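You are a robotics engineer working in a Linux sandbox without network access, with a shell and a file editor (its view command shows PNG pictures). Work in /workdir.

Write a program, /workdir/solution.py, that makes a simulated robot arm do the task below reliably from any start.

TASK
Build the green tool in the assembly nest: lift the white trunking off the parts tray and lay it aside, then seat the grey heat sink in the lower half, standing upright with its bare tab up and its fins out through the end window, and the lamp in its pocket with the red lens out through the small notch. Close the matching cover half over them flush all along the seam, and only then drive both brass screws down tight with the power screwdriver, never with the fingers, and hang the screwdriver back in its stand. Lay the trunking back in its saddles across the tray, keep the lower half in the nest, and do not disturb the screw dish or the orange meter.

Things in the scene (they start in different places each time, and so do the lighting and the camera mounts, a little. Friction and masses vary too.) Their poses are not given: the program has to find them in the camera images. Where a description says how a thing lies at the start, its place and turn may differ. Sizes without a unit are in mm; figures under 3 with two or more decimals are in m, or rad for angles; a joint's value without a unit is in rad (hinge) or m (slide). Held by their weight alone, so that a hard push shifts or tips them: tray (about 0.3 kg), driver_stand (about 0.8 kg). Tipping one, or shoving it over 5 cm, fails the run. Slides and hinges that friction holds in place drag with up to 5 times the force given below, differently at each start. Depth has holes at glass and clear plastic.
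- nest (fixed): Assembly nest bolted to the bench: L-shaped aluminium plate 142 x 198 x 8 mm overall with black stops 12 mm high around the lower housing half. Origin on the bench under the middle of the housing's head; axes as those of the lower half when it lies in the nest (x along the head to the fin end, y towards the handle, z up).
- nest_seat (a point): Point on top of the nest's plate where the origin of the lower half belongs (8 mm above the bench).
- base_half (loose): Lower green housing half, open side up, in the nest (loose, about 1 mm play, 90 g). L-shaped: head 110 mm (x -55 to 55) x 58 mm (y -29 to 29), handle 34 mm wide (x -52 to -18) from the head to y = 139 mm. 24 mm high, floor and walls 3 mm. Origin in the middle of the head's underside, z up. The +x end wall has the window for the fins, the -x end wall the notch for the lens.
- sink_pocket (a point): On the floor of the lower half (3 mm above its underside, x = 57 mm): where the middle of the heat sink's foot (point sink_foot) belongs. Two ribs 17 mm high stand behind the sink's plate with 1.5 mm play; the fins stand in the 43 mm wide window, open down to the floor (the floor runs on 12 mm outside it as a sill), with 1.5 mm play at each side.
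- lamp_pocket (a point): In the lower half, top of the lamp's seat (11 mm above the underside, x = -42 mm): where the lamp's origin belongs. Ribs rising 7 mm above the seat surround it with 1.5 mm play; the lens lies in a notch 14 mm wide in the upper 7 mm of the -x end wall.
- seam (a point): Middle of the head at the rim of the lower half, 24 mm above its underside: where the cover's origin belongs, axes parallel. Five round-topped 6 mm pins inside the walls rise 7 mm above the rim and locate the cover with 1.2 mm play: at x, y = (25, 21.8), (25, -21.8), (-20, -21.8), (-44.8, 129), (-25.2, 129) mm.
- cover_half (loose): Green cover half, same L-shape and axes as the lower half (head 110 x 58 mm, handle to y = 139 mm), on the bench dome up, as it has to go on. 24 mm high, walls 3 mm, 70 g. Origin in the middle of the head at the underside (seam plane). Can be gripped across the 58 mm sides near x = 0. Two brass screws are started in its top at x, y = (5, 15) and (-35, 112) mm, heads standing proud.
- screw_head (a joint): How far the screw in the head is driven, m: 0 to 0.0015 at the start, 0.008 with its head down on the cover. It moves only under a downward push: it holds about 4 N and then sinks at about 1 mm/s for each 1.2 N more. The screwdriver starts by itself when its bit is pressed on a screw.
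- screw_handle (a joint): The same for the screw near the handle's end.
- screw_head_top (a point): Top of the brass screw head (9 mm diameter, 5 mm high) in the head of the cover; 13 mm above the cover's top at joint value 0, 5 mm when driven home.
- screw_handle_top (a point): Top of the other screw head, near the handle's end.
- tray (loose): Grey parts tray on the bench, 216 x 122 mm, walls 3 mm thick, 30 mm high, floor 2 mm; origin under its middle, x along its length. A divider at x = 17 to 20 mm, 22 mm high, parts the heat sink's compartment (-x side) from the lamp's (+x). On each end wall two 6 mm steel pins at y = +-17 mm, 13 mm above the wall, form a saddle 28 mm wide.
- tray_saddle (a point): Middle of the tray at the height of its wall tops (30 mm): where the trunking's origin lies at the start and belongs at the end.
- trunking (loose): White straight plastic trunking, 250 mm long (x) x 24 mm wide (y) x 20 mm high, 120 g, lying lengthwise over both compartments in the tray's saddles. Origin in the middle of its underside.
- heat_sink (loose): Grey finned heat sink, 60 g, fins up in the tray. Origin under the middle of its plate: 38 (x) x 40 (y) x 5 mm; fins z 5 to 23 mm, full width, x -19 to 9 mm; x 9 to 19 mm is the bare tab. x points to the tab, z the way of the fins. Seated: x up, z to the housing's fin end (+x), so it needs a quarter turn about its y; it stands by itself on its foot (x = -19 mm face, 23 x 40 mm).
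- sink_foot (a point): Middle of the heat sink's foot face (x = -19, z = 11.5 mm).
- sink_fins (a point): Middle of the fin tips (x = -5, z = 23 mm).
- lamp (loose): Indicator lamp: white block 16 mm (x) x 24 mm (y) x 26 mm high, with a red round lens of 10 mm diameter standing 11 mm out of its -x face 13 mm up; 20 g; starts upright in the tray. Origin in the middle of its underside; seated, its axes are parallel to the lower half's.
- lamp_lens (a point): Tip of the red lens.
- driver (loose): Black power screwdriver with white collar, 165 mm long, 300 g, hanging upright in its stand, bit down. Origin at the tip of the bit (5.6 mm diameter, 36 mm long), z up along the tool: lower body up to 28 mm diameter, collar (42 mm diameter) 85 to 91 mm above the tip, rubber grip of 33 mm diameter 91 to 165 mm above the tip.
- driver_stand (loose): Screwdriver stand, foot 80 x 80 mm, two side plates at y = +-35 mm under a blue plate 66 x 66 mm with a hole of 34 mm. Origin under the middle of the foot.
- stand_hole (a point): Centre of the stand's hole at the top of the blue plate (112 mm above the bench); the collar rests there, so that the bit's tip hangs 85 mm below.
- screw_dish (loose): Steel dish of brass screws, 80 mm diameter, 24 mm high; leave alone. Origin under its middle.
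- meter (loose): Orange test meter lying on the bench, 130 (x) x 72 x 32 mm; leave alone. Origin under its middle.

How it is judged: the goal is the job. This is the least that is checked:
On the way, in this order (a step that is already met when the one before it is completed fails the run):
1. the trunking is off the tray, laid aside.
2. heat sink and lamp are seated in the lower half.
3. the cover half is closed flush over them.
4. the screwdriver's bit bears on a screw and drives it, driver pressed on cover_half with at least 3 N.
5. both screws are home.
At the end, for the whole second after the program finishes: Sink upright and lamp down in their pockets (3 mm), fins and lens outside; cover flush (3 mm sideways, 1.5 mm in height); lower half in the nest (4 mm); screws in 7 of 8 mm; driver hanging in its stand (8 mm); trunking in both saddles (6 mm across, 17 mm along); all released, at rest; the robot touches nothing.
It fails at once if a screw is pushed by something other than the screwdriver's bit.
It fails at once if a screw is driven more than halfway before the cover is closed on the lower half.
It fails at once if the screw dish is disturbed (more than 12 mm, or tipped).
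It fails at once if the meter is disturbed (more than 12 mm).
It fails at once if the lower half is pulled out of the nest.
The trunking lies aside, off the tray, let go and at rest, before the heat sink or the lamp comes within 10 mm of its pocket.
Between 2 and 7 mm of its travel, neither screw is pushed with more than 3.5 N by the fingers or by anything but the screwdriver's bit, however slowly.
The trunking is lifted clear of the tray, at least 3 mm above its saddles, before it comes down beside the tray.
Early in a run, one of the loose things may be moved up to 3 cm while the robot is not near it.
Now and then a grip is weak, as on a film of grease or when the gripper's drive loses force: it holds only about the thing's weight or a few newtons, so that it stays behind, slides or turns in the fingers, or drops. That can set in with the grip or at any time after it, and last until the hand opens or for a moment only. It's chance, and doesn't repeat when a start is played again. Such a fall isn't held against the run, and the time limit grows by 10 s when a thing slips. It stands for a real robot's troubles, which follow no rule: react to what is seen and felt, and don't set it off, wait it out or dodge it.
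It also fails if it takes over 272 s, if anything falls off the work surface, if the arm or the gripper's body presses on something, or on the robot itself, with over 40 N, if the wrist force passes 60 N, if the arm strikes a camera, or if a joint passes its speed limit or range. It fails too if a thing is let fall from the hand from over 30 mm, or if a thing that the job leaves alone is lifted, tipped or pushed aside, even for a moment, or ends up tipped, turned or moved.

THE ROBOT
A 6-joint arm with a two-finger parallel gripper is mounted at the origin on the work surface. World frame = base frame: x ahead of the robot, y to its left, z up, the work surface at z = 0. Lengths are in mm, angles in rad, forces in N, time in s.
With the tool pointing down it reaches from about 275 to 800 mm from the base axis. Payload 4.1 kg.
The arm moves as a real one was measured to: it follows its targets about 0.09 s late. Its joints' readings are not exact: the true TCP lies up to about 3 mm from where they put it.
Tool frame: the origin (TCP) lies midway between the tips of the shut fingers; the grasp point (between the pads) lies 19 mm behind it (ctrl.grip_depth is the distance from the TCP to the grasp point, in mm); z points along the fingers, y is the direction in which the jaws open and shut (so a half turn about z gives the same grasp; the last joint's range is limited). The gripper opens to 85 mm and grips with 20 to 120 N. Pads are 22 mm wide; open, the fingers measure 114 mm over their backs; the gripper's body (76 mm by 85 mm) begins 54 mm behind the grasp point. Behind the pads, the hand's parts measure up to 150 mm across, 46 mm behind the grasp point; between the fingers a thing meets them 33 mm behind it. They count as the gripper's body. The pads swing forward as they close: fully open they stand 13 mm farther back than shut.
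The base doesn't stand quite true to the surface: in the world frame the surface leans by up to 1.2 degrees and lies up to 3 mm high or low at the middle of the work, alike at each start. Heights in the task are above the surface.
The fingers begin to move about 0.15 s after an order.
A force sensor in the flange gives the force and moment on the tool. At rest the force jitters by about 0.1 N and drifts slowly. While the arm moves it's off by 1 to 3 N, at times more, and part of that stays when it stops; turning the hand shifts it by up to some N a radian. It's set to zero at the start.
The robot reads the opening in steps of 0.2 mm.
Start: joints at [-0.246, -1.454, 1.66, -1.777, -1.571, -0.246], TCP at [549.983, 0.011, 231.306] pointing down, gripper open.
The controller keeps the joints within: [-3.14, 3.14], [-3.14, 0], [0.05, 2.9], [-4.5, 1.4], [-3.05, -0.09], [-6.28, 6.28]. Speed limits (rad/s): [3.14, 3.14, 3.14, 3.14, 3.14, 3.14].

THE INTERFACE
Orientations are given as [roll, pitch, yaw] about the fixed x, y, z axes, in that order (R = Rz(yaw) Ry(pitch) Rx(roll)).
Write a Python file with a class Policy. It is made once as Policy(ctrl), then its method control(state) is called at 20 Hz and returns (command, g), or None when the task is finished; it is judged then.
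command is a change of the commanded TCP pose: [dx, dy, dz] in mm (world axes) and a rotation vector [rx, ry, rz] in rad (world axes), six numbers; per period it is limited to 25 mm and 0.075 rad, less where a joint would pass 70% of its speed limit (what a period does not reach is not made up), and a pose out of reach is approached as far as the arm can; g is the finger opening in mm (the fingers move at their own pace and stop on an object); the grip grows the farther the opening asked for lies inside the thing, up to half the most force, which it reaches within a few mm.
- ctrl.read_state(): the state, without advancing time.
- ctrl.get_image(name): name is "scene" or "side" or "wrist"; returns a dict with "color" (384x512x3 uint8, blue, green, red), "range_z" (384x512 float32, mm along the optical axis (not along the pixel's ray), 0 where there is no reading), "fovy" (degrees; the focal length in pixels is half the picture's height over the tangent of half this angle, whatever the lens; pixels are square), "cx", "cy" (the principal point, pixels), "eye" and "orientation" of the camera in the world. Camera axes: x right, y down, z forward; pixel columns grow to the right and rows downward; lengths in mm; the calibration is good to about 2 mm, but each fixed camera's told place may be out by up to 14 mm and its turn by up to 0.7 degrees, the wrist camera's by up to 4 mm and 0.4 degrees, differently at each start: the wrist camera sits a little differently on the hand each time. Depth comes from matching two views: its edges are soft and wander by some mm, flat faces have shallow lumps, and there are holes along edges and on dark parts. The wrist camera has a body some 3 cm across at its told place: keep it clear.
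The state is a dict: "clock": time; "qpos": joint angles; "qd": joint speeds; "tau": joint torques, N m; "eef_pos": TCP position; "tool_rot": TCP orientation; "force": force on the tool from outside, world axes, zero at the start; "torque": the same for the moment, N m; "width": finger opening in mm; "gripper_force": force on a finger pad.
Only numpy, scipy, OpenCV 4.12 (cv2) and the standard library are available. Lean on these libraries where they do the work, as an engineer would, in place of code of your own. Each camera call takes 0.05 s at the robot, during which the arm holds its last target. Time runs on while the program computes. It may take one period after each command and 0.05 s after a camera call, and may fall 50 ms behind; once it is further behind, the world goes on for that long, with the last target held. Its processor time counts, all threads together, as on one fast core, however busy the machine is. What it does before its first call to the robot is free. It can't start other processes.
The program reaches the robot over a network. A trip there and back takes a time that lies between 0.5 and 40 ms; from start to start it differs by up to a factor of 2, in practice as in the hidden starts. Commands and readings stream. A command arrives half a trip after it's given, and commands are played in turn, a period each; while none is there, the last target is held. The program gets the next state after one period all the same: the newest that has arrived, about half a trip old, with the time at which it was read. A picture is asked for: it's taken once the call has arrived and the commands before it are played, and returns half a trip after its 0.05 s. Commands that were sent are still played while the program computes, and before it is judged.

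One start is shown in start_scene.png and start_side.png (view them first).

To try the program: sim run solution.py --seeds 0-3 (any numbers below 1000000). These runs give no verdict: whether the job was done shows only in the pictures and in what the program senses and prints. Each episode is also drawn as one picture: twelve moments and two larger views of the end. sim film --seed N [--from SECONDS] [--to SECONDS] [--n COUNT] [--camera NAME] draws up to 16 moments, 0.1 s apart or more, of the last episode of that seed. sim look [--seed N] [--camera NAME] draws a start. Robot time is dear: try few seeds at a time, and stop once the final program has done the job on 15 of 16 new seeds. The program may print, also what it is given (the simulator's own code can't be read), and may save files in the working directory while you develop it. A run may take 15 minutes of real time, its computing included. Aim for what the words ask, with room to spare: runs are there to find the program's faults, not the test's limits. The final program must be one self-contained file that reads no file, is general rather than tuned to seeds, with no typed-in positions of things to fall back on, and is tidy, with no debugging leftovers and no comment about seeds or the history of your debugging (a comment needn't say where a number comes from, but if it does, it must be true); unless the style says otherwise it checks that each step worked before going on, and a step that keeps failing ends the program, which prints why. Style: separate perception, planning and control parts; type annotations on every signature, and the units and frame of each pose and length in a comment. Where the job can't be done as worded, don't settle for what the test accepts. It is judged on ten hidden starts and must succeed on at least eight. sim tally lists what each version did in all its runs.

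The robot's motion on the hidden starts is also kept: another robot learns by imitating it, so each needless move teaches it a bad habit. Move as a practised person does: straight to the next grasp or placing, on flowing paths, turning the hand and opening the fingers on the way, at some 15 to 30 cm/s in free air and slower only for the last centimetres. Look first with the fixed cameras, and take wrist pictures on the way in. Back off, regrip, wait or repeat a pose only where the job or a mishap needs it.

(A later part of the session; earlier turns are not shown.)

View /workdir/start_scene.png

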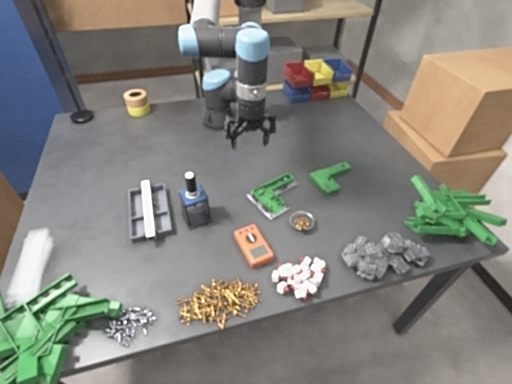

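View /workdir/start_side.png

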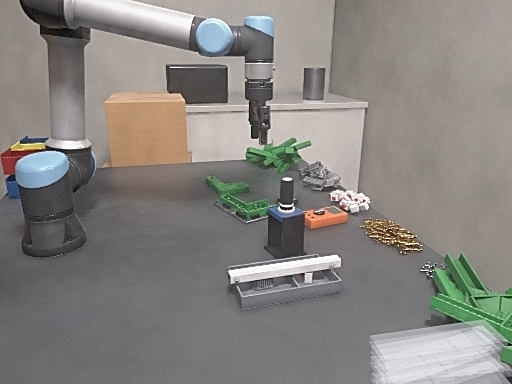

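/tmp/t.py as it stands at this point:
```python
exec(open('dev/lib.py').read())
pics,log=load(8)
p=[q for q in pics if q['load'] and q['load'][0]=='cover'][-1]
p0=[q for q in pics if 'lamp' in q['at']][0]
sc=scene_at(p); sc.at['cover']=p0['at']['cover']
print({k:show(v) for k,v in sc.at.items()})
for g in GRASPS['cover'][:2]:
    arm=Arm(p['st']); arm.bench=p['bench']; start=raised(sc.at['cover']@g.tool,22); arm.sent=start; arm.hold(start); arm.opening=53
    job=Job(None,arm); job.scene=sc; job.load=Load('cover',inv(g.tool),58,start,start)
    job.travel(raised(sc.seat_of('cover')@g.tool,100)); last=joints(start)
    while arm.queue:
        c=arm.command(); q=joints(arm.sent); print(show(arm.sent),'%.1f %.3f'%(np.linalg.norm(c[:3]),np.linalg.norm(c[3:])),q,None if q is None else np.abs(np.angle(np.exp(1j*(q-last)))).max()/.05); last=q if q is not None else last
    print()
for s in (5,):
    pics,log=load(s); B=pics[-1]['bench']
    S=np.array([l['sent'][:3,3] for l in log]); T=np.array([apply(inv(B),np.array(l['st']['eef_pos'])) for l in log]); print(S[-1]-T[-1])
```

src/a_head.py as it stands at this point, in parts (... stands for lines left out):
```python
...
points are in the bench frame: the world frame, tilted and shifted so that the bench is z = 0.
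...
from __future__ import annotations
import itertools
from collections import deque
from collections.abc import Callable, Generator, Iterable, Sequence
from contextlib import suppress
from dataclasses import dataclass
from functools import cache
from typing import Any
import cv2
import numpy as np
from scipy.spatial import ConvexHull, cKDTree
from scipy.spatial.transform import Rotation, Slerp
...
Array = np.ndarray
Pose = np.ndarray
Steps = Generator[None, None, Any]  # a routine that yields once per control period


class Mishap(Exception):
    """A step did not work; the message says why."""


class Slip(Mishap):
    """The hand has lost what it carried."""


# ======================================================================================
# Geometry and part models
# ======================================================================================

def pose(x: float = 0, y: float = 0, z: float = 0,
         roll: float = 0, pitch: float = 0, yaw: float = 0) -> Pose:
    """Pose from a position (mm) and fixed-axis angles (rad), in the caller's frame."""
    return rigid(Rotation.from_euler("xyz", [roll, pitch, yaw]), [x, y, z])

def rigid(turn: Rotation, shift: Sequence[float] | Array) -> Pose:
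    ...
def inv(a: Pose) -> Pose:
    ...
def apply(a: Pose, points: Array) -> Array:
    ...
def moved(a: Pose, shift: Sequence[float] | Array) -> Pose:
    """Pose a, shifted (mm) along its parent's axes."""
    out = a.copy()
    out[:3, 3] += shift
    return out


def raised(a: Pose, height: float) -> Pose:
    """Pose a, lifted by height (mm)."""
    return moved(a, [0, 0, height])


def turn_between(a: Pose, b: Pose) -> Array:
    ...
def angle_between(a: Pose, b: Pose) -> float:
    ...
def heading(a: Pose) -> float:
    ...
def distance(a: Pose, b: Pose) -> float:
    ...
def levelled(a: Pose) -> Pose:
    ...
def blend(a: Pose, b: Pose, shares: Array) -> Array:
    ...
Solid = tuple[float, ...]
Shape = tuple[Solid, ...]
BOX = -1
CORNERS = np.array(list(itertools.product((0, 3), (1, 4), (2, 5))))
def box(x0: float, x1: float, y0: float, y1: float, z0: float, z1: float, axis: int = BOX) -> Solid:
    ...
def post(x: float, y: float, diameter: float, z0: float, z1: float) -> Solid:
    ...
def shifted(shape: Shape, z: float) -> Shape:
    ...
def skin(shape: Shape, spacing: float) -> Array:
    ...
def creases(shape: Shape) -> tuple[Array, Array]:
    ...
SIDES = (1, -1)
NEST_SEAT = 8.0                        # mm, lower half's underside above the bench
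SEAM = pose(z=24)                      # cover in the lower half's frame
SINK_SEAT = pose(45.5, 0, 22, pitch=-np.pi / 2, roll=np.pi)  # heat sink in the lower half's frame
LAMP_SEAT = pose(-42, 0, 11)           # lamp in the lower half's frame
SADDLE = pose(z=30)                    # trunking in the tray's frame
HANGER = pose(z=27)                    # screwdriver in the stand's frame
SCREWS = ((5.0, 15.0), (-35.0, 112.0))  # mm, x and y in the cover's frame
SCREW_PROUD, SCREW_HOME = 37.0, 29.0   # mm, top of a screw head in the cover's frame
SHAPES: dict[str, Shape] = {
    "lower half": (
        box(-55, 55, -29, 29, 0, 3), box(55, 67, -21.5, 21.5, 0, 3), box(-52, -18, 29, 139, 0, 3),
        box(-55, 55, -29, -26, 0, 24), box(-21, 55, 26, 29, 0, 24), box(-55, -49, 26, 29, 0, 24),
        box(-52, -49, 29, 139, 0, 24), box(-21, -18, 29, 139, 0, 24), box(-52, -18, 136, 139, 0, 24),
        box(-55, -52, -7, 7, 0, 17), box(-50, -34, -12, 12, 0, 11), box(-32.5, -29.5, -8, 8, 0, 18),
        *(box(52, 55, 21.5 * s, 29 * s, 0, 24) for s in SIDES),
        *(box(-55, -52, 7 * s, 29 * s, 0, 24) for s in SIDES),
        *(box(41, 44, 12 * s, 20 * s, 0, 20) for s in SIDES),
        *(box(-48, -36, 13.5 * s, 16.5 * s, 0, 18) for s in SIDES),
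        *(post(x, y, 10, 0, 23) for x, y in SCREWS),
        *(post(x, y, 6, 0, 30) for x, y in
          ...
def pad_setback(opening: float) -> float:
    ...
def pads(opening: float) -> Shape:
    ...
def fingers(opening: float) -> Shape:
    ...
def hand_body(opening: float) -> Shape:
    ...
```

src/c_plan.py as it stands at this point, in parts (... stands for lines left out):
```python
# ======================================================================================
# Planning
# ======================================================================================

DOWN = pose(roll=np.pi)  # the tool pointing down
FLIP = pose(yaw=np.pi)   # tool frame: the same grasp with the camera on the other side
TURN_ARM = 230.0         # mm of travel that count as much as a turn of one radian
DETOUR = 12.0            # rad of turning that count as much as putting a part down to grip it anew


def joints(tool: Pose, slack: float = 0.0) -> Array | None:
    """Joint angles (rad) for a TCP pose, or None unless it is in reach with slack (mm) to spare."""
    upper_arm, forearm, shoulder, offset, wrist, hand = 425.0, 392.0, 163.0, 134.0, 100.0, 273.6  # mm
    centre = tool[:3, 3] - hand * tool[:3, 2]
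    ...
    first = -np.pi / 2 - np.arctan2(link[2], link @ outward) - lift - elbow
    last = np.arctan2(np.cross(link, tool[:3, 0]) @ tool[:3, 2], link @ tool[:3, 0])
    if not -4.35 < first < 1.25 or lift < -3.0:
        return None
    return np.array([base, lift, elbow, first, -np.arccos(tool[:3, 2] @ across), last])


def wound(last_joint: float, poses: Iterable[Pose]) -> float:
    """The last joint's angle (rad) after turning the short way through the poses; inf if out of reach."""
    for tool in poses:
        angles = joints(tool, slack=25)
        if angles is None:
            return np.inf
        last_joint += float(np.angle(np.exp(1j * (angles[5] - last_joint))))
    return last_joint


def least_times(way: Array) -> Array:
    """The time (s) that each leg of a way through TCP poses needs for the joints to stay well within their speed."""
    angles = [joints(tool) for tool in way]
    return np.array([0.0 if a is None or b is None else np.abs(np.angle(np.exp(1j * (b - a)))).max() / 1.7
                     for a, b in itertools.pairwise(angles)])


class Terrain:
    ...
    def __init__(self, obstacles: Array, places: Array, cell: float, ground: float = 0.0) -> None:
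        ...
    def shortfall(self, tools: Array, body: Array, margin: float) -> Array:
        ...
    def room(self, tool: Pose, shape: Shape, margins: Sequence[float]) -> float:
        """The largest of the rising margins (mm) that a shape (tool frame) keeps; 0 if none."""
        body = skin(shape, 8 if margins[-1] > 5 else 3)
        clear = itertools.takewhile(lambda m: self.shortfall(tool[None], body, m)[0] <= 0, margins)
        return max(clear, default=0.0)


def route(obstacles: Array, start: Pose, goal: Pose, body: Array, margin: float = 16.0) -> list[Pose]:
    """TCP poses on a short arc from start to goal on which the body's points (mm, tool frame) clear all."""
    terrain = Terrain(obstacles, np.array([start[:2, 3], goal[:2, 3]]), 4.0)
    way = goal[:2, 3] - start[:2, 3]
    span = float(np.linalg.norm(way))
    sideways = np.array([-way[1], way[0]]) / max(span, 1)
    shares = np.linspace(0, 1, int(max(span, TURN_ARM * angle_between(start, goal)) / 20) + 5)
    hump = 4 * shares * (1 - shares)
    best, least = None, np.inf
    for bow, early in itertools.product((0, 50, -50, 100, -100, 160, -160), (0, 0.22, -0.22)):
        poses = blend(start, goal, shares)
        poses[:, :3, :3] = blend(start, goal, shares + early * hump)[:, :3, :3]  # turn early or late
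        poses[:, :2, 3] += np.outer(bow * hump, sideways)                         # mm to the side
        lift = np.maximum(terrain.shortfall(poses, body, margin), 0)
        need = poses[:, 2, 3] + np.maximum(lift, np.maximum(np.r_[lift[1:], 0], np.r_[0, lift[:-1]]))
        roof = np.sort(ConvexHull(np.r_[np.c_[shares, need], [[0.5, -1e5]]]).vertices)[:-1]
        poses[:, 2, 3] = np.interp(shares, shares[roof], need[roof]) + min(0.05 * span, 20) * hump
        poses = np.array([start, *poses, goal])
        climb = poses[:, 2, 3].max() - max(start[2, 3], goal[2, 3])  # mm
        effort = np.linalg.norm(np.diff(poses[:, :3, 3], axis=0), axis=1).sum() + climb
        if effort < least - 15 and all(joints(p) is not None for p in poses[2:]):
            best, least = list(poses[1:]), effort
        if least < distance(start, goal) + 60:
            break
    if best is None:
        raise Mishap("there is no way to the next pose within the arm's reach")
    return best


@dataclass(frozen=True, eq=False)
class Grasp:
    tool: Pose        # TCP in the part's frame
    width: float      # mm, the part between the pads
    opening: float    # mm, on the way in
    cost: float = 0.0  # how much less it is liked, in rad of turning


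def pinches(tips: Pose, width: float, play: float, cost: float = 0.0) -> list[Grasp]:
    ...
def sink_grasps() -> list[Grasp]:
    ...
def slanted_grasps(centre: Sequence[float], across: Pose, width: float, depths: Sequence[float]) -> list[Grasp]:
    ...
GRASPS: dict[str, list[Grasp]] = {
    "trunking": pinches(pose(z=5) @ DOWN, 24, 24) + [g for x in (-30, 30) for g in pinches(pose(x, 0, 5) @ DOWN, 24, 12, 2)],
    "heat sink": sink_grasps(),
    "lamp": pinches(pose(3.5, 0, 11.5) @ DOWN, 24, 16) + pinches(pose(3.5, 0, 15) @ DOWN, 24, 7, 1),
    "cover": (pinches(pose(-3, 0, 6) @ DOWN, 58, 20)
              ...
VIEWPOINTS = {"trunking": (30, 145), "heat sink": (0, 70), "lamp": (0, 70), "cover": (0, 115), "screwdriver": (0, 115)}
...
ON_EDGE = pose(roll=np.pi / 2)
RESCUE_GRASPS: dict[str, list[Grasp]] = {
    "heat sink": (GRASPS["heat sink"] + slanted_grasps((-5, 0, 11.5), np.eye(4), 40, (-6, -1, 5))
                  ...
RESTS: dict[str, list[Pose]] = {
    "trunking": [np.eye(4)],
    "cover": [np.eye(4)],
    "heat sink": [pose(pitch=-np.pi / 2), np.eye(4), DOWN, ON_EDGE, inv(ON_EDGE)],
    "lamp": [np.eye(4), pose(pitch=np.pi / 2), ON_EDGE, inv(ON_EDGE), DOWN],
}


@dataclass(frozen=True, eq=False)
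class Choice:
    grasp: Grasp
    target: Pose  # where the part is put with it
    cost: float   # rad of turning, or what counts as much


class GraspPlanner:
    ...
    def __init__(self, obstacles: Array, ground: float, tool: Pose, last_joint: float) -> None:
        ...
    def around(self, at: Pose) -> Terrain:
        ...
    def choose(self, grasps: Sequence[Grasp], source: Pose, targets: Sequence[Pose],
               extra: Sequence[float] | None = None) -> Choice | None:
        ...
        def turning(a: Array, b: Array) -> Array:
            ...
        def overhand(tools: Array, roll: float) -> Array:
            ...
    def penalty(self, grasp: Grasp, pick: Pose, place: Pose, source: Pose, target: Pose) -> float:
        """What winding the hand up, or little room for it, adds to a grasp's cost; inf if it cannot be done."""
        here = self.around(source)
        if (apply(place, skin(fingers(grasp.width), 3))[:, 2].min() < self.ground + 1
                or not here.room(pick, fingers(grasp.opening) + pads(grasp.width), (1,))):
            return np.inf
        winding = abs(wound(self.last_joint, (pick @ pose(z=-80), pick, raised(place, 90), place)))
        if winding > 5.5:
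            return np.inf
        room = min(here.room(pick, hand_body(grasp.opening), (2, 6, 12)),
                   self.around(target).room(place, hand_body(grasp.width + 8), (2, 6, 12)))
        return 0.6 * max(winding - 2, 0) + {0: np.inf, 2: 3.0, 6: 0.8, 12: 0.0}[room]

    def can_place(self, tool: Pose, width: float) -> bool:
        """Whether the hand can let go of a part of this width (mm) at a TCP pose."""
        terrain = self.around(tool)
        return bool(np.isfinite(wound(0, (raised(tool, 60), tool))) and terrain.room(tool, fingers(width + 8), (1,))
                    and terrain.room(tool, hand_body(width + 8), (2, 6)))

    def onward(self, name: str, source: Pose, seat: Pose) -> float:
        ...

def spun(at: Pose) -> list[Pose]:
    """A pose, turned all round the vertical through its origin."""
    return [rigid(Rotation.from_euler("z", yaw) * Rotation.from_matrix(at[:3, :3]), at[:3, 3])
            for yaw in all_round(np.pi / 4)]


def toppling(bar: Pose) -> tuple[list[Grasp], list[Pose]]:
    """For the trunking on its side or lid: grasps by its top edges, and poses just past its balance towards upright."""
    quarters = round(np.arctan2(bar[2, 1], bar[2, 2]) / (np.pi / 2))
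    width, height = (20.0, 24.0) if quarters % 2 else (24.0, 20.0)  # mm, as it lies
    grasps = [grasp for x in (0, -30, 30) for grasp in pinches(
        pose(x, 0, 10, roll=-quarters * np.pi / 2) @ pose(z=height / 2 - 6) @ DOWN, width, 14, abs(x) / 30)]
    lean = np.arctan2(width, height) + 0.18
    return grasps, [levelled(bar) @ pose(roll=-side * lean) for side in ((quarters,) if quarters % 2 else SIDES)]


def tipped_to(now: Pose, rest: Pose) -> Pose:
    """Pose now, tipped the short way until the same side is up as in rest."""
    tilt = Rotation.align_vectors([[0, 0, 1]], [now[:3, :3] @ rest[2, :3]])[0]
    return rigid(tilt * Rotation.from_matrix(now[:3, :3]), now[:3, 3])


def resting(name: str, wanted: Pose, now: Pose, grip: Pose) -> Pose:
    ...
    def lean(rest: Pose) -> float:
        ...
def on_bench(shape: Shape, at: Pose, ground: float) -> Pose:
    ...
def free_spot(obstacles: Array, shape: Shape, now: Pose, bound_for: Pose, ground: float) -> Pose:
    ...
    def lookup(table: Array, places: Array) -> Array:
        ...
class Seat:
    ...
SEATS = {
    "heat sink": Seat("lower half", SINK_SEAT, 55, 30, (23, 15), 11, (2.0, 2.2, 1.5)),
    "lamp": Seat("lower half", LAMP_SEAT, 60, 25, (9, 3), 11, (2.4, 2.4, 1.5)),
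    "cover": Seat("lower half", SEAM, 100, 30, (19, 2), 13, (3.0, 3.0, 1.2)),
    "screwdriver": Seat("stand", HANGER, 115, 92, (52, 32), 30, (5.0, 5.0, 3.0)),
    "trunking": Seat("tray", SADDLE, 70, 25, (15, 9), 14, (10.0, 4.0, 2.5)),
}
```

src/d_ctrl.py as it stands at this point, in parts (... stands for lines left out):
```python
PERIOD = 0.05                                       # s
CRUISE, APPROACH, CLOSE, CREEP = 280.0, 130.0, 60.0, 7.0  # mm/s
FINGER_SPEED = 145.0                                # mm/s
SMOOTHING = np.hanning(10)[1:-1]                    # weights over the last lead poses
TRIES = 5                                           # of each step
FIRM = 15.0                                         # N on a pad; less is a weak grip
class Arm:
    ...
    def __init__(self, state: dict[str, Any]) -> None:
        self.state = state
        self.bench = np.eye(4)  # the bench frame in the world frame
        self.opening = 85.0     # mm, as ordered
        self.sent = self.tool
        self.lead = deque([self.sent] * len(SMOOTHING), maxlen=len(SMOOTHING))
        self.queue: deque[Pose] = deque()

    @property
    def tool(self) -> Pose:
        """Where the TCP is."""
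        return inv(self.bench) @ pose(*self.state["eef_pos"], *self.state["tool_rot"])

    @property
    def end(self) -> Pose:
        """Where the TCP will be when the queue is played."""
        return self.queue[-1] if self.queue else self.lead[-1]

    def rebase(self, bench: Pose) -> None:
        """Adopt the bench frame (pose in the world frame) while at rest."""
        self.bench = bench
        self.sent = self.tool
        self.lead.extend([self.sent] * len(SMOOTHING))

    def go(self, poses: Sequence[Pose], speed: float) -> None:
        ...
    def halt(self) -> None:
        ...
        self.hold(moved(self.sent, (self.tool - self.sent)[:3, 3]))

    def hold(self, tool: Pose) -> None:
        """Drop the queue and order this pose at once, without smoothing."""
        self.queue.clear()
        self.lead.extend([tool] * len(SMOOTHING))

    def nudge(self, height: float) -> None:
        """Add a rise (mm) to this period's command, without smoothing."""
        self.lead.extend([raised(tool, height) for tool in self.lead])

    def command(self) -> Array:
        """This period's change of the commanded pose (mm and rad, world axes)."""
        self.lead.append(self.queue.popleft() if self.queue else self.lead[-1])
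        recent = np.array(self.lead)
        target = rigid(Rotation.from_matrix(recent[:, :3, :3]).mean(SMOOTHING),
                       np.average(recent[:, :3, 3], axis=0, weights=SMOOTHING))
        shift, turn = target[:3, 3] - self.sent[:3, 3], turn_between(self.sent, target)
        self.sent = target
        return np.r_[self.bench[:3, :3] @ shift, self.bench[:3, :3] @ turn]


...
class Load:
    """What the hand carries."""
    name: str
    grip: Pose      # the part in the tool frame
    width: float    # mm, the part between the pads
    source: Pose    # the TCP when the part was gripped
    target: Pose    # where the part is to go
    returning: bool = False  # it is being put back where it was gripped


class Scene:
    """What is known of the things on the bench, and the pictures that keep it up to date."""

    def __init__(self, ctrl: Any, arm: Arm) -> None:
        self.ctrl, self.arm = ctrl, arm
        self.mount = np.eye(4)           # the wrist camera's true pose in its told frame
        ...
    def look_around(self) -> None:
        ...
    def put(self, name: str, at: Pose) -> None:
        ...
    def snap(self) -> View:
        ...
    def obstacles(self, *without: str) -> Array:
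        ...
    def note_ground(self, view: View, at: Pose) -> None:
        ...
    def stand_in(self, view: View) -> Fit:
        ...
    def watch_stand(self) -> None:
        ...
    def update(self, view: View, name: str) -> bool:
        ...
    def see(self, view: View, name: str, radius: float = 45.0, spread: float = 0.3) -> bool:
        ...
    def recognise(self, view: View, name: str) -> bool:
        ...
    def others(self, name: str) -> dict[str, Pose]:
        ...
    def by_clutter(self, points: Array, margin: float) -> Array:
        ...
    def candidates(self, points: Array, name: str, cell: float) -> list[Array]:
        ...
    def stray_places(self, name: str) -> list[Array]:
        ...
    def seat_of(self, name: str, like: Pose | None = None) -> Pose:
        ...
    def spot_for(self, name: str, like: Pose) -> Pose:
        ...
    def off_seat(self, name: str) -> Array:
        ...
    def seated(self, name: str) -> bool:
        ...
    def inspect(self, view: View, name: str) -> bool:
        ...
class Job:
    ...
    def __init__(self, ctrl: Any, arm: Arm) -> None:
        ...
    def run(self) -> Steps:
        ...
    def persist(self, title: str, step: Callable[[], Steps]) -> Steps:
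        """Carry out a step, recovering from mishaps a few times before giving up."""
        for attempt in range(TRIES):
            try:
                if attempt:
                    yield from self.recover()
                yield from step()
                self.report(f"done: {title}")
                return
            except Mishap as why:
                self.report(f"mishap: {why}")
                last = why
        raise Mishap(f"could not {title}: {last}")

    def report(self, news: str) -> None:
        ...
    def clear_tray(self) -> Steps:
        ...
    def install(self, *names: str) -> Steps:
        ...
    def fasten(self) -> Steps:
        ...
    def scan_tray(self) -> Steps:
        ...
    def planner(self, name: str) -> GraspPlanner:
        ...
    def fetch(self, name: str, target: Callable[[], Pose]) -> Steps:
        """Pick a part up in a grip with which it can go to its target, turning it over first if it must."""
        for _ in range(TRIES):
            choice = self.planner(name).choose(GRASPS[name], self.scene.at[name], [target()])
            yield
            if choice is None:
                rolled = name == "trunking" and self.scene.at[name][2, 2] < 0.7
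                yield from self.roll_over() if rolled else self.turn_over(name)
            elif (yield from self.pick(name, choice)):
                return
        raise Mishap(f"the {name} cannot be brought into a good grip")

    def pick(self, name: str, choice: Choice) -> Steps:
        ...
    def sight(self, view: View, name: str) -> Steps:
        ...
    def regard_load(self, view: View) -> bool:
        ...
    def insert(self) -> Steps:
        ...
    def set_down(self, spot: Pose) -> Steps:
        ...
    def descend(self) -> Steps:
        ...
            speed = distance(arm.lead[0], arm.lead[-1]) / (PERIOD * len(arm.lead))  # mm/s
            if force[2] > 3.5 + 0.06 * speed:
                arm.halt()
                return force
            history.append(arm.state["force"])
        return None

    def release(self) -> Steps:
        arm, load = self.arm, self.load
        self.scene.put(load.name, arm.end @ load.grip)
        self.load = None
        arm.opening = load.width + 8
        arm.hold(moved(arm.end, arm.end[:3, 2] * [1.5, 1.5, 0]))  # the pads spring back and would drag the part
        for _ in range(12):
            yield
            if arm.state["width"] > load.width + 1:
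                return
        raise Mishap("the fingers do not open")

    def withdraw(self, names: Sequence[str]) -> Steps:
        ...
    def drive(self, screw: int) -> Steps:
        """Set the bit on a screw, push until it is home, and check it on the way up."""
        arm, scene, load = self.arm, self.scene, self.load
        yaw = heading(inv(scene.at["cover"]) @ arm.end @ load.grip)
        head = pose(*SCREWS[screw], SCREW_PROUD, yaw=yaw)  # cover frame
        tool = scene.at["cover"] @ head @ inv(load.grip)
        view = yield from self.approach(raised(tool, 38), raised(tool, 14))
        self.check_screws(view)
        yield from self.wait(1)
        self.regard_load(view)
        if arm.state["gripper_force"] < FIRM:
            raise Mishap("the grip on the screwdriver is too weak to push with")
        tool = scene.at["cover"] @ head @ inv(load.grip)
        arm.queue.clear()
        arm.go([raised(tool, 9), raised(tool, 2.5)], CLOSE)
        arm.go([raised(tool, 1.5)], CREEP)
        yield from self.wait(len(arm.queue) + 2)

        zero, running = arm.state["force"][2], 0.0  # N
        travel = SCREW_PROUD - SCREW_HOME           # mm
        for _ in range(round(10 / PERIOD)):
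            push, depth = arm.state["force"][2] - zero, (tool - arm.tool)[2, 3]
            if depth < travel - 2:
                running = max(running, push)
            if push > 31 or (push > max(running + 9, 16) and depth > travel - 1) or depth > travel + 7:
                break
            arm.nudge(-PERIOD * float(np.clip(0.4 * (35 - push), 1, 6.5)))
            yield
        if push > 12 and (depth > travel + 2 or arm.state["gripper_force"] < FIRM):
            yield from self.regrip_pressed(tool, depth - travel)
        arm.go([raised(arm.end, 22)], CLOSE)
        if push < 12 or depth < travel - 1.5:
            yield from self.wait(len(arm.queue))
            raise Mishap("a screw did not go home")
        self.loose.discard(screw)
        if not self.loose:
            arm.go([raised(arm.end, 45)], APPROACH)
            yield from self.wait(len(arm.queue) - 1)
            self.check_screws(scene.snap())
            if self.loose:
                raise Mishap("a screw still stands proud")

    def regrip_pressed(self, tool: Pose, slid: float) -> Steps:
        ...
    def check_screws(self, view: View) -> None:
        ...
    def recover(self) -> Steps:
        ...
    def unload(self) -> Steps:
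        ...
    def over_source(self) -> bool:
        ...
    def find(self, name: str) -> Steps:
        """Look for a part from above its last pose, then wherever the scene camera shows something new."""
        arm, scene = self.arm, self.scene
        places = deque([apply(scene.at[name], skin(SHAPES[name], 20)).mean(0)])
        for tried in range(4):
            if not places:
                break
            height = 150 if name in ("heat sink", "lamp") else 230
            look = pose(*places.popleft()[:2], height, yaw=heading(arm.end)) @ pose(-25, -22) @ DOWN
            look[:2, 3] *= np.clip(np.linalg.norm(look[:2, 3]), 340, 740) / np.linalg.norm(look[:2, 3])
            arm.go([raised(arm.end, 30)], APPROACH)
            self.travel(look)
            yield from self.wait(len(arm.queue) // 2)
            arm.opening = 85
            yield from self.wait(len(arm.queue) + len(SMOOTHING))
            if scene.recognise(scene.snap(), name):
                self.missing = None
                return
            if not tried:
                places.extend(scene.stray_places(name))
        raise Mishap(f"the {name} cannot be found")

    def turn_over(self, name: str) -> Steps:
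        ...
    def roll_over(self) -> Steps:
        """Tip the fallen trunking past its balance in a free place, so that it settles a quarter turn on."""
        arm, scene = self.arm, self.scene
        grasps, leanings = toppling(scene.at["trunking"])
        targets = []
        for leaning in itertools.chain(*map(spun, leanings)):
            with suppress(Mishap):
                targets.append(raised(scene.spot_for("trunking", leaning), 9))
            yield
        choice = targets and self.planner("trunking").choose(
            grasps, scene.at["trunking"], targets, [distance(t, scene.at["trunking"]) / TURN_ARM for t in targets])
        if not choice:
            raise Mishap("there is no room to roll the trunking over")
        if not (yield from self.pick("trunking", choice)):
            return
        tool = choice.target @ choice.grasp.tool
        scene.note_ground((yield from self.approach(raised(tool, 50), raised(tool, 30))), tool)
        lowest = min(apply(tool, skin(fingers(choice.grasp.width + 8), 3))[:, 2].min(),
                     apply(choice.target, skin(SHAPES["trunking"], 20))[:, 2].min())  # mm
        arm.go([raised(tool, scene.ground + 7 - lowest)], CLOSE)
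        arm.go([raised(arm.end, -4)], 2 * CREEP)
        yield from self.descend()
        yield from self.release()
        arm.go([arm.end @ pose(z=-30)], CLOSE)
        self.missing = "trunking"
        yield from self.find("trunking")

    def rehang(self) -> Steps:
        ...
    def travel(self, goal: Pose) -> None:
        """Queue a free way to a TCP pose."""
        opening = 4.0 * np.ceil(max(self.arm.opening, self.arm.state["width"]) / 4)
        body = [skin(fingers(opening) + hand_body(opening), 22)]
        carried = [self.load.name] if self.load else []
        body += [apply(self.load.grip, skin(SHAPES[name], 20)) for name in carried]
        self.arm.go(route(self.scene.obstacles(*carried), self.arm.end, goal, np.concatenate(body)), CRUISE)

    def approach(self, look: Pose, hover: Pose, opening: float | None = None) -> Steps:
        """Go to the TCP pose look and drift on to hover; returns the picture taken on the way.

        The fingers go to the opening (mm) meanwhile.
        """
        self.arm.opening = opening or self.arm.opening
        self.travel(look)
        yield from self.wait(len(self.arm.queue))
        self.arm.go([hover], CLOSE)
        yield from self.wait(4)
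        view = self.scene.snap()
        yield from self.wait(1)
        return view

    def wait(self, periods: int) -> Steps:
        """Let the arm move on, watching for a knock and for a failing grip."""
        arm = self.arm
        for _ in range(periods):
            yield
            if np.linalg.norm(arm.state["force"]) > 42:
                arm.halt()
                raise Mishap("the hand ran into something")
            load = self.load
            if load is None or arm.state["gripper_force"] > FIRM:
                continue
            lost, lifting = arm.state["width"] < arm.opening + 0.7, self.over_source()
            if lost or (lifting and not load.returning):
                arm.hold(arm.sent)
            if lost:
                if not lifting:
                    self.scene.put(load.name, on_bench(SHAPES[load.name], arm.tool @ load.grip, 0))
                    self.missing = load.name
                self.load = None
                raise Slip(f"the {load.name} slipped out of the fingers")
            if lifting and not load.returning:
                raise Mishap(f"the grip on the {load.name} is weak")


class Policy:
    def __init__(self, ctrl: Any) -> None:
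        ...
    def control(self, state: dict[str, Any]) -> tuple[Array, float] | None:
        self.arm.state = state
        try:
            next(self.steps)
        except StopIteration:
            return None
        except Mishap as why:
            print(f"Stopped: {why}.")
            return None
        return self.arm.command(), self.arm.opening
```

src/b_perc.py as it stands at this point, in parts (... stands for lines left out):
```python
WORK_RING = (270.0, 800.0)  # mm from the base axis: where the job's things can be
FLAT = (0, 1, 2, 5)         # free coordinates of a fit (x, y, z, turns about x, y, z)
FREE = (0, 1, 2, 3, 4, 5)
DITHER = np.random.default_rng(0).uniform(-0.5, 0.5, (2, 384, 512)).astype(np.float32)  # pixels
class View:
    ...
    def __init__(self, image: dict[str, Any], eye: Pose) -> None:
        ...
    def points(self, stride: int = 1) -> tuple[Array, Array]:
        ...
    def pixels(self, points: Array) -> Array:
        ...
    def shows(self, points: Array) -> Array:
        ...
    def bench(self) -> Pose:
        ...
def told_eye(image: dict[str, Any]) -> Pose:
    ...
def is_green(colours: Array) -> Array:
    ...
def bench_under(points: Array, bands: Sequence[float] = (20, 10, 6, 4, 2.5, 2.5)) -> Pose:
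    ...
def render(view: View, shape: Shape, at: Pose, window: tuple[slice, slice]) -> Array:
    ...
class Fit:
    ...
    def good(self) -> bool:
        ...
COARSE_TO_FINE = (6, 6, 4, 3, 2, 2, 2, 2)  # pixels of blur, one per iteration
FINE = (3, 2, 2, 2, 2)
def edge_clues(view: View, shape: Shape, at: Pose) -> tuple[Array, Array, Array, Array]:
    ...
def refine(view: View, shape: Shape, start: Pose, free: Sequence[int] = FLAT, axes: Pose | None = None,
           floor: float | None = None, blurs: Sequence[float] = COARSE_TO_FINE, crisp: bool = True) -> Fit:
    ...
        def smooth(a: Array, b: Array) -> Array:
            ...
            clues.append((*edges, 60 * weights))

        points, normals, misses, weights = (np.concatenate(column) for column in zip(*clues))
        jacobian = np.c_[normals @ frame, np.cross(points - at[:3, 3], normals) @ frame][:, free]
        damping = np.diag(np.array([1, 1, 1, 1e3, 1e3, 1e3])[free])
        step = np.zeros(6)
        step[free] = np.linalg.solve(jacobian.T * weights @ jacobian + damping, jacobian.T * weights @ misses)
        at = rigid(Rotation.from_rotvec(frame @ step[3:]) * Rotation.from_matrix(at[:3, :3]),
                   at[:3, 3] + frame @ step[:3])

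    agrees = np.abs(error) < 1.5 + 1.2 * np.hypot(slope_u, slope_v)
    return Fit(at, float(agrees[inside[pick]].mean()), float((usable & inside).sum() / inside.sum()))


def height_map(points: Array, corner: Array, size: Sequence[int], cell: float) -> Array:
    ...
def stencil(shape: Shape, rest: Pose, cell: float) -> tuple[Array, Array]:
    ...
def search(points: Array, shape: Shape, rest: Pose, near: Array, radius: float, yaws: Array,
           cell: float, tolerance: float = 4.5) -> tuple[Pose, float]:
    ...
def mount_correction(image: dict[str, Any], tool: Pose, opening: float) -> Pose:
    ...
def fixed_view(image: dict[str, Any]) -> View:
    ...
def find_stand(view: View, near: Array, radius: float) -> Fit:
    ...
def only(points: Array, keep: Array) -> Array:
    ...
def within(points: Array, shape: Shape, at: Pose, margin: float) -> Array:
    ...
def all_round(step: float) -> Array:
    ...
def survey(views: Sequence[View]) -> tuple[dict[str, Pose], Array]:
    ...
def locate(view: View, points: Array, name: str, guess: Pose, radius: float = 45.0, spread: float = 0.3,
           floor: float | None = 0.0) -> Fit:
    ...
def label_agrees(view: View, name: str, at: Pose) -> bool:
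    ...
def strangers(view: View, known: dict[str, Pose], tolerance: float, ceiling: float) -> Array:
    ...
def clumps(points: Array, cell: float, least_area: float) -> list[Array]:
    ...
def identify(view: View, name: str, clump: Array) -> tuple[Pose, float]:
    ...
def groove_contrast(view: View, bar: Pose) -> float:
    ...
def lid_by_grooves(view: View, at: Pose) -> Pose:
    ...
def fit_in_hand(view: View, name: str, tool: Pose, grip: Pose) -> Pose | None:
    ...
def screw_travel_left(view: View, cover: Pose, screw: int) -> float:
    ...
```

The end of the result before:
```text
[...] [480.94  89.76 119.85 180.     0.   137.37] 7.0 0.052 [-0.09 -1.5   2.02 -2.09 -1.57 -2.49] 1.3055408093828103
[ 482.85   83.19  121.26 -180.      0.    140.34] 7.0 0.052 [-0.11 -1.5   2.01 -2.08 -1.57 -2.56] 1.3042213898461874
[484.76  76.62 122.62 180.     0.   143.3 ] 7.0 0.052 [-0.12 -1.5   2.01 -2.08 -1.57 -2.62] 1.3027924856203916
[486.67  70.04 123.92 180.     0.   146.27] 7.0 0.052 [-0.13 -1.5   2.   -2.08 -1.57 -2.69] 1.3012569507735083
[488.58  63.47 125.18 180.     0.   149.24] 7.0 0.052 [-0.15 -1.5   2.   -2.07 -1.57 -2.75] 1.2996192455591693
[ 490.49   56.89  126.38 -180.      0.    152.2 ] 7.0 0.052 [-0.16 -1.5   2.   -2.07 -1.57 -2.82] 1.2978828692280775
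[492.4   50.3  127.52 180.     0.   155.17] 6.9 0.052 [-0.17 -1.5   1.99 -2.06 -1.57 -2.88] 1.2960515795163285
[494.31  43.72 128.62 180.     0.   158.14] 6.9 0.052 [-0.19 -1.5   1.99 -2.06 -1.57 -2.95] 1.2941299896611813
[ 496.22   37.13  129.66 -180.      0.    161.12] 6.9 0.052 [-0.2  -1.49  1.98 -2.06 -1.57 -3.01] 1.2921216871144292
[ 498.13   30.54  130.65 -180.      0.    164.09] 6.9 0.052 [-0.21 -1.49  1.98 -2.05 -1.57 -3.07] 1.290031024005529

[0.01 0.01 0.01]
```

```bash
cd /workdir && cat > /tmp/t.py <<'E'
exec(open('dev/lib.py').read())
for s in (0,3,5,11,16):
    pics,log=load(s); B=pics[-1]['bench']
    S=np.array([l['sent'][:3,3] for l in log]); T=np.array([apply(inv(B),np.array(l['st']['eef_pos'])) for l in log]); F=np.array([np.linalg.norm(l['st']['force']) for l in log])
    R=[]
    for i in range(12,len(log)):
        tr=S[i-7:i]; d=np.stack([np.interp(np.linspace(0,6,121),np.arange(7),tr[:,k]) for k in range(3)],1)
        R.append((np.linalg.norm(np.diff(tr,axis=0),axis=1).sum(),np.linalg.norm(d-T[i],axis=1).min(),F[i]))
    R=np.array(R); print(s,[(hi,np.round(np.percentile(R[(R[:,0]>=lo)&(R[:,0]<hi)&(R[:,2]<8),1],[50,100]),2).tolist()) for lo,hi in((0,3),(3,10),(10,25),(25,50),(50,200))],'loaded',R[R[:,2]>8,1].max().round(2),'q6',np.ptp([l['st']['qpos'][5] for l in log]).round(1),np.abs([l['st']['qpos'][5] for l in log]).max().round(1))
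E
python3 /tmp/t.py
```

```text
0 [(3, [0.06, 0.48]), (10, [0.07, 0.33]), (25, [0.12, 0.62]), (50, [0.15, 1.09]), (200, [0.24, 0.79])] loaded 1.4 q6 1.9 0.9
3 [(3, [0.07, 0.5]), (10, [0.08, 0.26]), (25, [0.14, 0.45]), (50, [0.16, 1.11]), (200, [0.24, 1.05])] loaded 1.08 q6 1.8 0.9
5 [(3, [0.06, 0.47]), (10, [0.08, 0.3]), (25, [0.13, 0.56]), (50, [0.17, 0.98]), (200, [0.34, 1.0])] loaded 2.32 q6 2.6 1.5
11 [(3, [0.06, 0.46]), (10, [0.09, 0.43]), (25, [0.14, 0.52]), (50, [0.13, 1.08]), (200, [0.21, 1.03])] loaded 1.71 q6 3.9 3.3
16 [(3, [0.07, 0.41]), (10, [0.07, 0.51]), (25, [0.13, 0.48]), (50, [0.12, 1.07]), (200, [0.22, 1.06])] loaded 1.28 q6 4.6 4.1
```

```bash
cd /workdir && cat > /tmp/e6.py <<'E'
exec(open('dev/ed.py').read())
a=F('a_head.py')
a.r('''class Slip(Mishap):
    """The hand has lost what it carried."""
''','''class Slip(Mishap):
    """The hand has lost what it carried."""


class Failure(Exception):
    """A step keeps failing, which ends the program; the message says why."""
''')
c=F('c_plan.py')
c.between('def wound(','def least_times(','''def in_reach(*tools: Pose) -> bool:
    """Whether the arm reaches these TCP poses with some room to spare."""
    return all(joints(tool, slack=25) is not None for tool in tools)


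def wound(last_joint: float, start: Pose, goal: Pose) -> float:
    """The last joint's angle (rad), last_joint now, after the hand has turned the short way from start to goal."""
    for angles in map(joints, blend(start, goal, np.linspace(0, 1, 4))):
        if angles is not None:
            last_joint += float(np.angle(np.exp(1j * (angles[5] - last_joint))))
    return last_joint


''')
c.r('''def route(obstacles: Array, start: Pose, goal: Pose, body: Array, margin: float = 16.0) -> list[Pose]:
    """TCP poses on a short arc from start to goal on which the body's points (mm, tool frame) clear all."""
''','''def route(obstacles: Array, start: Pose, goal: Pose, body: Array, last_joint: float) -> list[Pose]:
    """TCP poses on a short, low arc from start to goal on which the body's points (mm, tool frame) clear all.

    The hand turns the long way round if the last joint, now at last_joint (rad), would run out of range.
    """
    winding = wound(last_joint, start, goal)
    unwind = -np.copysign(2 * np.pi, winding) if abs(winding) > 5.8 else 0.0  # rad
''')
c.r("TURN_ARM * angle_between(start, goal)) / 20) + 5)","TURN_ARM * (angle_between(start, goal) + abs(unwind))) / 20) + 5)")
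c.r('''        poses[:, :3, :3] = blend(start, goal, shares + early * hump)[:, :3, :3]  # turn early or late
        poses[:, :2, 3] += np.outer(bow * hump, sideways)                         # mm to the side
        lift = np.maximum(terrain.shortfall(poses, body, margin), 0)
''','''        turned = shares + early * hump  # the turn may run ahead of the travel, or behind
        poses[:, :3, :3] = blend(start, goal, turned)[:, :3, :3] @ Rotation.from_euler("z", unwind * turned).as_matrix()
        poses[:, :2, 3] += np.outer(bow * hump, sideways)  # mm to the side
        lift = np.maximum(terrain.shortfall(poses, body, CLEARANCE), 0)
''')
c.r('''DETOUR = 12.0 ''','''CLEARANCE = 16.0         # mm that hand and load keep from everything on their way
DETOUR = 12.0 ''')
c.r('''                or not here.room(pick, fingers(grasp.opening) + pads(grasp.width), (1,))):
            return np.inf
        winding = abs(wound(self.last_joint, (pick @ pose(z=-80), pick, raised(place, 90), place)))
        if winding > 5.5:
            return np.inf
''','''                or not in_reach(pick @ pose(z=-80), pick, raised(place, 90), place)
                or not here.room(pick, fingers(grasp.opening) + pads(grasp.width), (1,))):
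            return np.inf
''')
c.r('''        return 0.6 * max(winding - 2, 0) + {0: np.inf, 2: 3.0, 6: 0.8, 12: 0.0}[room]
''','''        if not room:
            return np.inf
        winding = abs(wound(wound(self.last_joint, self.tool, pick), pick, place))  # rad
        return 0.6 * max(winding - 2, 0) + {2: 3.0, 6: 0.8, 12: 0.0}[room]
''')
c.r("np.isfinite(wound(0, (raised(tool, 60), tool)))","in_reach(raised(tool, 60), tool)")
c.between('def toppling(','def tipped_to(','''def toppling(bar: Pose) -> tuple[list[Grasp], list[Pose]]:
    """For the trunking on its side or lid: grasps by its top edges, and poses just past its balance towards upright."""
    quarters = round(np.arctan2(bar[2, 1], bar[2, 2]) / (np.pi / 2))
    width, height = (20.0, 24.0) if quarters % 2 else (24.0, 20.0)  # mm, as it lies
    grasps = [grasp for x in (0, -30, 30) for grasp in pinches(
        pose(x, 0, 10, roll=-quarters * np.pi / 2) @ pose(z=height / 2 - 5.5) @ DOWN, width, 14, abs(x) / 30)]
    return grasps, [levelled(bar) @ pose(roll=-0.92 * side) for side in ((quarters,) if quarters % 2 else SIDES)]


''')
d=F('d_ctrl.py')
d.r('''        self.sent = self.tool
        self.lead = deque([self.sent] * len(SMOOTHING), maxlen=len(SMOOTHING))
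''','''        self.track = deque([self.tool] * 10, maxlen=10)  # the last poses sent
        self.lead = deque([self.tool] * len(SMOOTHING), maxlen=len(SMOOTHING))
''')
d.r('''    @property
    def end(self)''','''    @property
    def sent(self) -> Pose:
        """Where the TCP was last told to be."""
        return self.track[-1]

    @property
    def end(self)''')
d.r('''        self.sent = self.tool
        self.lead.extend([self.sent] * len(SMOOTHING))
''','''        self.track.extend([self.tool] * len(self.track))
        self.hold(self.tool)
''')
d.between('    def command(self)','@dataclass\nclass Load','''    def resync(self) -> None:
        """The robot drops what it cannot do of a command: if the free TCP is off the track sent, allow for that."""
        tool, track = self.tool, np.array(self.track)
        turns = Rotation.from_matrix(tool[:3, :3] @ track[:, :3, :3].transpose(0, 2, 1)).as_rotvec()
        misses = np.c_[tool[:3, 3] - track[:, :3, 3], TURN_ARM * turns]  # mm
        miss = min(np.linspace(misses[:-1], misses[1:], 20).reshape(-1, 6), key=lambda m: m @ m)
        if np.linalg.norm(miss) > 3 and np.linalg.norm(self.state["force"]) < 8:
            self.track.extend([nudged(sent, miss[:3], miss[3:] / TURN_ARM) for sent in track])

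    def command(self) -> Array:
        """This period's change of the commanded pose (mm and rad, world axes)."""
        self.resync()
        self.lead.append(self.queue.popleft() if self.queue else self.lead[-1])
        recent = np.array(self.lead)
        target = rigid(Rotation.from_matrix(recent[:, :3, :3]).mean(SMOOTHING),
                       np.average(recent[:, :3, 3], axis=0, weights=SMOOTHING))
        shift, turn = target[:3, 3] - self.sent[:3, 3], turn_between(self.sent, target)
        excess = max(np.linalg.norm(shift) / 16, np.linalg.norm(turn) / 0.07, 1)
        self.track.append(nudged(self.sent, shift / excess, turn / excess))
        return np.r_[self.bench[:3, :3] @ shift, self.bench[:3, :3] @ turn] / excess


''')
a.r('''def raised(a''','''def nudged(a: Pose, shift: Array, turn: Array) -> Pose:
    """Pose a, shifted (mm) and turned about its origin (rotation vector, rad) along its parent's axes."""
    return rigid(Rotation.from_rotvec(turn) * Rotation.from_matrix(a[:3, :3]), a[:3, 3] + shift)


def raised(a''')
F('b_perc.py').r('''        at = rigid(Rotation.from_rotvec(frame @ step[3:]) * Rotation.from_matrix(at[:3, :3]),
                   at[:3, 3] + frame @ step[:3])''','''        at = nudged(at, frame @ step[:3], frame @ step[3:])''')
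c.r('''    return [rigid(Rotation.from_euler("z", yaw) * Rotation.from_matrix(at[:3, :3]), at[:3, 3])
            for yaw in all_round(np.pi / 4)]''','''    return [nudged(at, np.zeros(3), np.array([0, 0, yaw])) for yaw in all_round(np.pi / 4)]''')
d.r("def nudge(self, height","def rise(self, height"); d.r("arm.nudge(-PERIOD","arm.rise(-PERIOD")
d.r('''        self.arm.go(route(self.scene.obstacles(*carried), self.arm.end, goal, np.concatenate(body)), CRUISE)''',
'''        way = route(self.scene.obstacles(*carried), self.arm.end, goal, np.concatenate(body), self.arm.state["qpos"][5])
        self.arm.go(way, CRUISE)''')
d.r('''        raise Mishap(f"could not {title}: {last}")''','''        raise Failure(f"could not {title}: {last}")''')
d.r('''        raise Mishap(f"the {name} cannot be brought into a good grip")''','''        raise Failure(f"the {name} cannot be brought into a good grip")''')
d.r("        except Mishap as why:\n            print(f\"Stopped","        except (Mishap, Failure) as why:\n            print(f\"Stopped")
d.between('''        lowest = min(apply(tool, skin(fingers(choice''','''        self.missing = "trunking"''','''        tool = on_bench(SHAPES["trunking"], choice.target, scene.ground) @ choice.grasp.tool
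        arm.go([raised(tool, 7)], CLOSE)
        arm.go([raised(tool, -1)], CREEP)
        yield from self.descend()
        yield from self.release(play=4)
        arm.go([moved(arm.end, -arm.end[:3, 2] * [25, 25, 5])], CLOSE / 2)  # the upper pad draws it over
''')
d.r('''    def release(self) -> Steps:
''','''    def release(self, play: float = 8.0) -> Steps:
        """Let go of the load, with the fingers play (mm) wider than it."""
''')
d.r("arm.opening = load.width + 8","arm.opening = load.width + play")
d.r('''        self.travel(look)
        yield from self.wait(len(self.arm.queue))
        self.arm.go([hover], CLOSE)''','''        self.travel(look)
        while self.arm.queue:
            yield from self.wait(1)
            if self.load and self.load.loosened:  # it may have slid and now hang too low for the way
                self.load.loosened = False
                if self.regard_load(self.scene.snap()):
                    self.arm.hold(self.arm.sent)
                    look, hover = (tool @ planned @ inv(self.load.grip) for tool in (look, hover))
                    planned = self.load.grip
                    self.travel(look)
        self.arm.go([hover], CLOSE)''')
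d.r('''        self.arm.opening = opening or self.arm.opening
''','''        self.arm.opening = opening or self.arm.opening
        planned = self.load.grip if self.load else None
''')
d.r('''    returning: bool = False  # it is being put back where it was gripped
''','''    returning: bool = False  # it is being put back where it was gripped
    loosened: bool = False   # the grip has been weak since the part was last looked at
''')
d.r('''            lost, lifting = arm.state["width"]''','''            load.loosened = True
            lost, lifting = arm.state["width"]''')
E
python3 /tmp/e6.py; cat > /tmp/t.py <<'E'
exec(open('dev/lib.py').read())
for s in (0,3,5,11,16):
    pics,log=load(s); B=pics[-1]['bench']; R=[]
    for i in range(12,len(log)):
        st=log[i]['st']; tool=inv(B)@pose(*st['eef_pos'],*st['tool_rot']); track=np.array([l['sent'] for l in log[i-10:i]])
        turns = Rotation.from_matrix(tool[:3, :3] @ track[:, :3, :3].transpose(0, 2, 1)).as_rotvec()
        misses = np.c_[tool[:3, 3] - track[:, :3, 3], TURN_ARM * turns]
        m=min(np.linspace(misses[:-1], misses[1:], 20).reshape(-1, 6), key=lambda m: m @ m)
        if np.linalg.norm(st['force'])<8: R.append(np.linalg.norm(m))
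    print(s,np.percentile(R,[50,99,100]))
pics,log=load(5); print(len(pics))
E
python3 /tmp/t.py; sim film --seed 6 --from 4.3 --to 6.4 --n 8 --camera wrist
```

```text
0 [0.2  0.85 1.22]
3 [0.2  0.87 1.15]
5 [0.2  0.92 1.22]
11 [0.18 0.95 1.36]
16 [0.18 0.81 1.28]
32
picture: /workdir/pics/part_2_6.png
```

View /workdir/pics/part_2_6.png

View /workdir/pics/film_44_6.png

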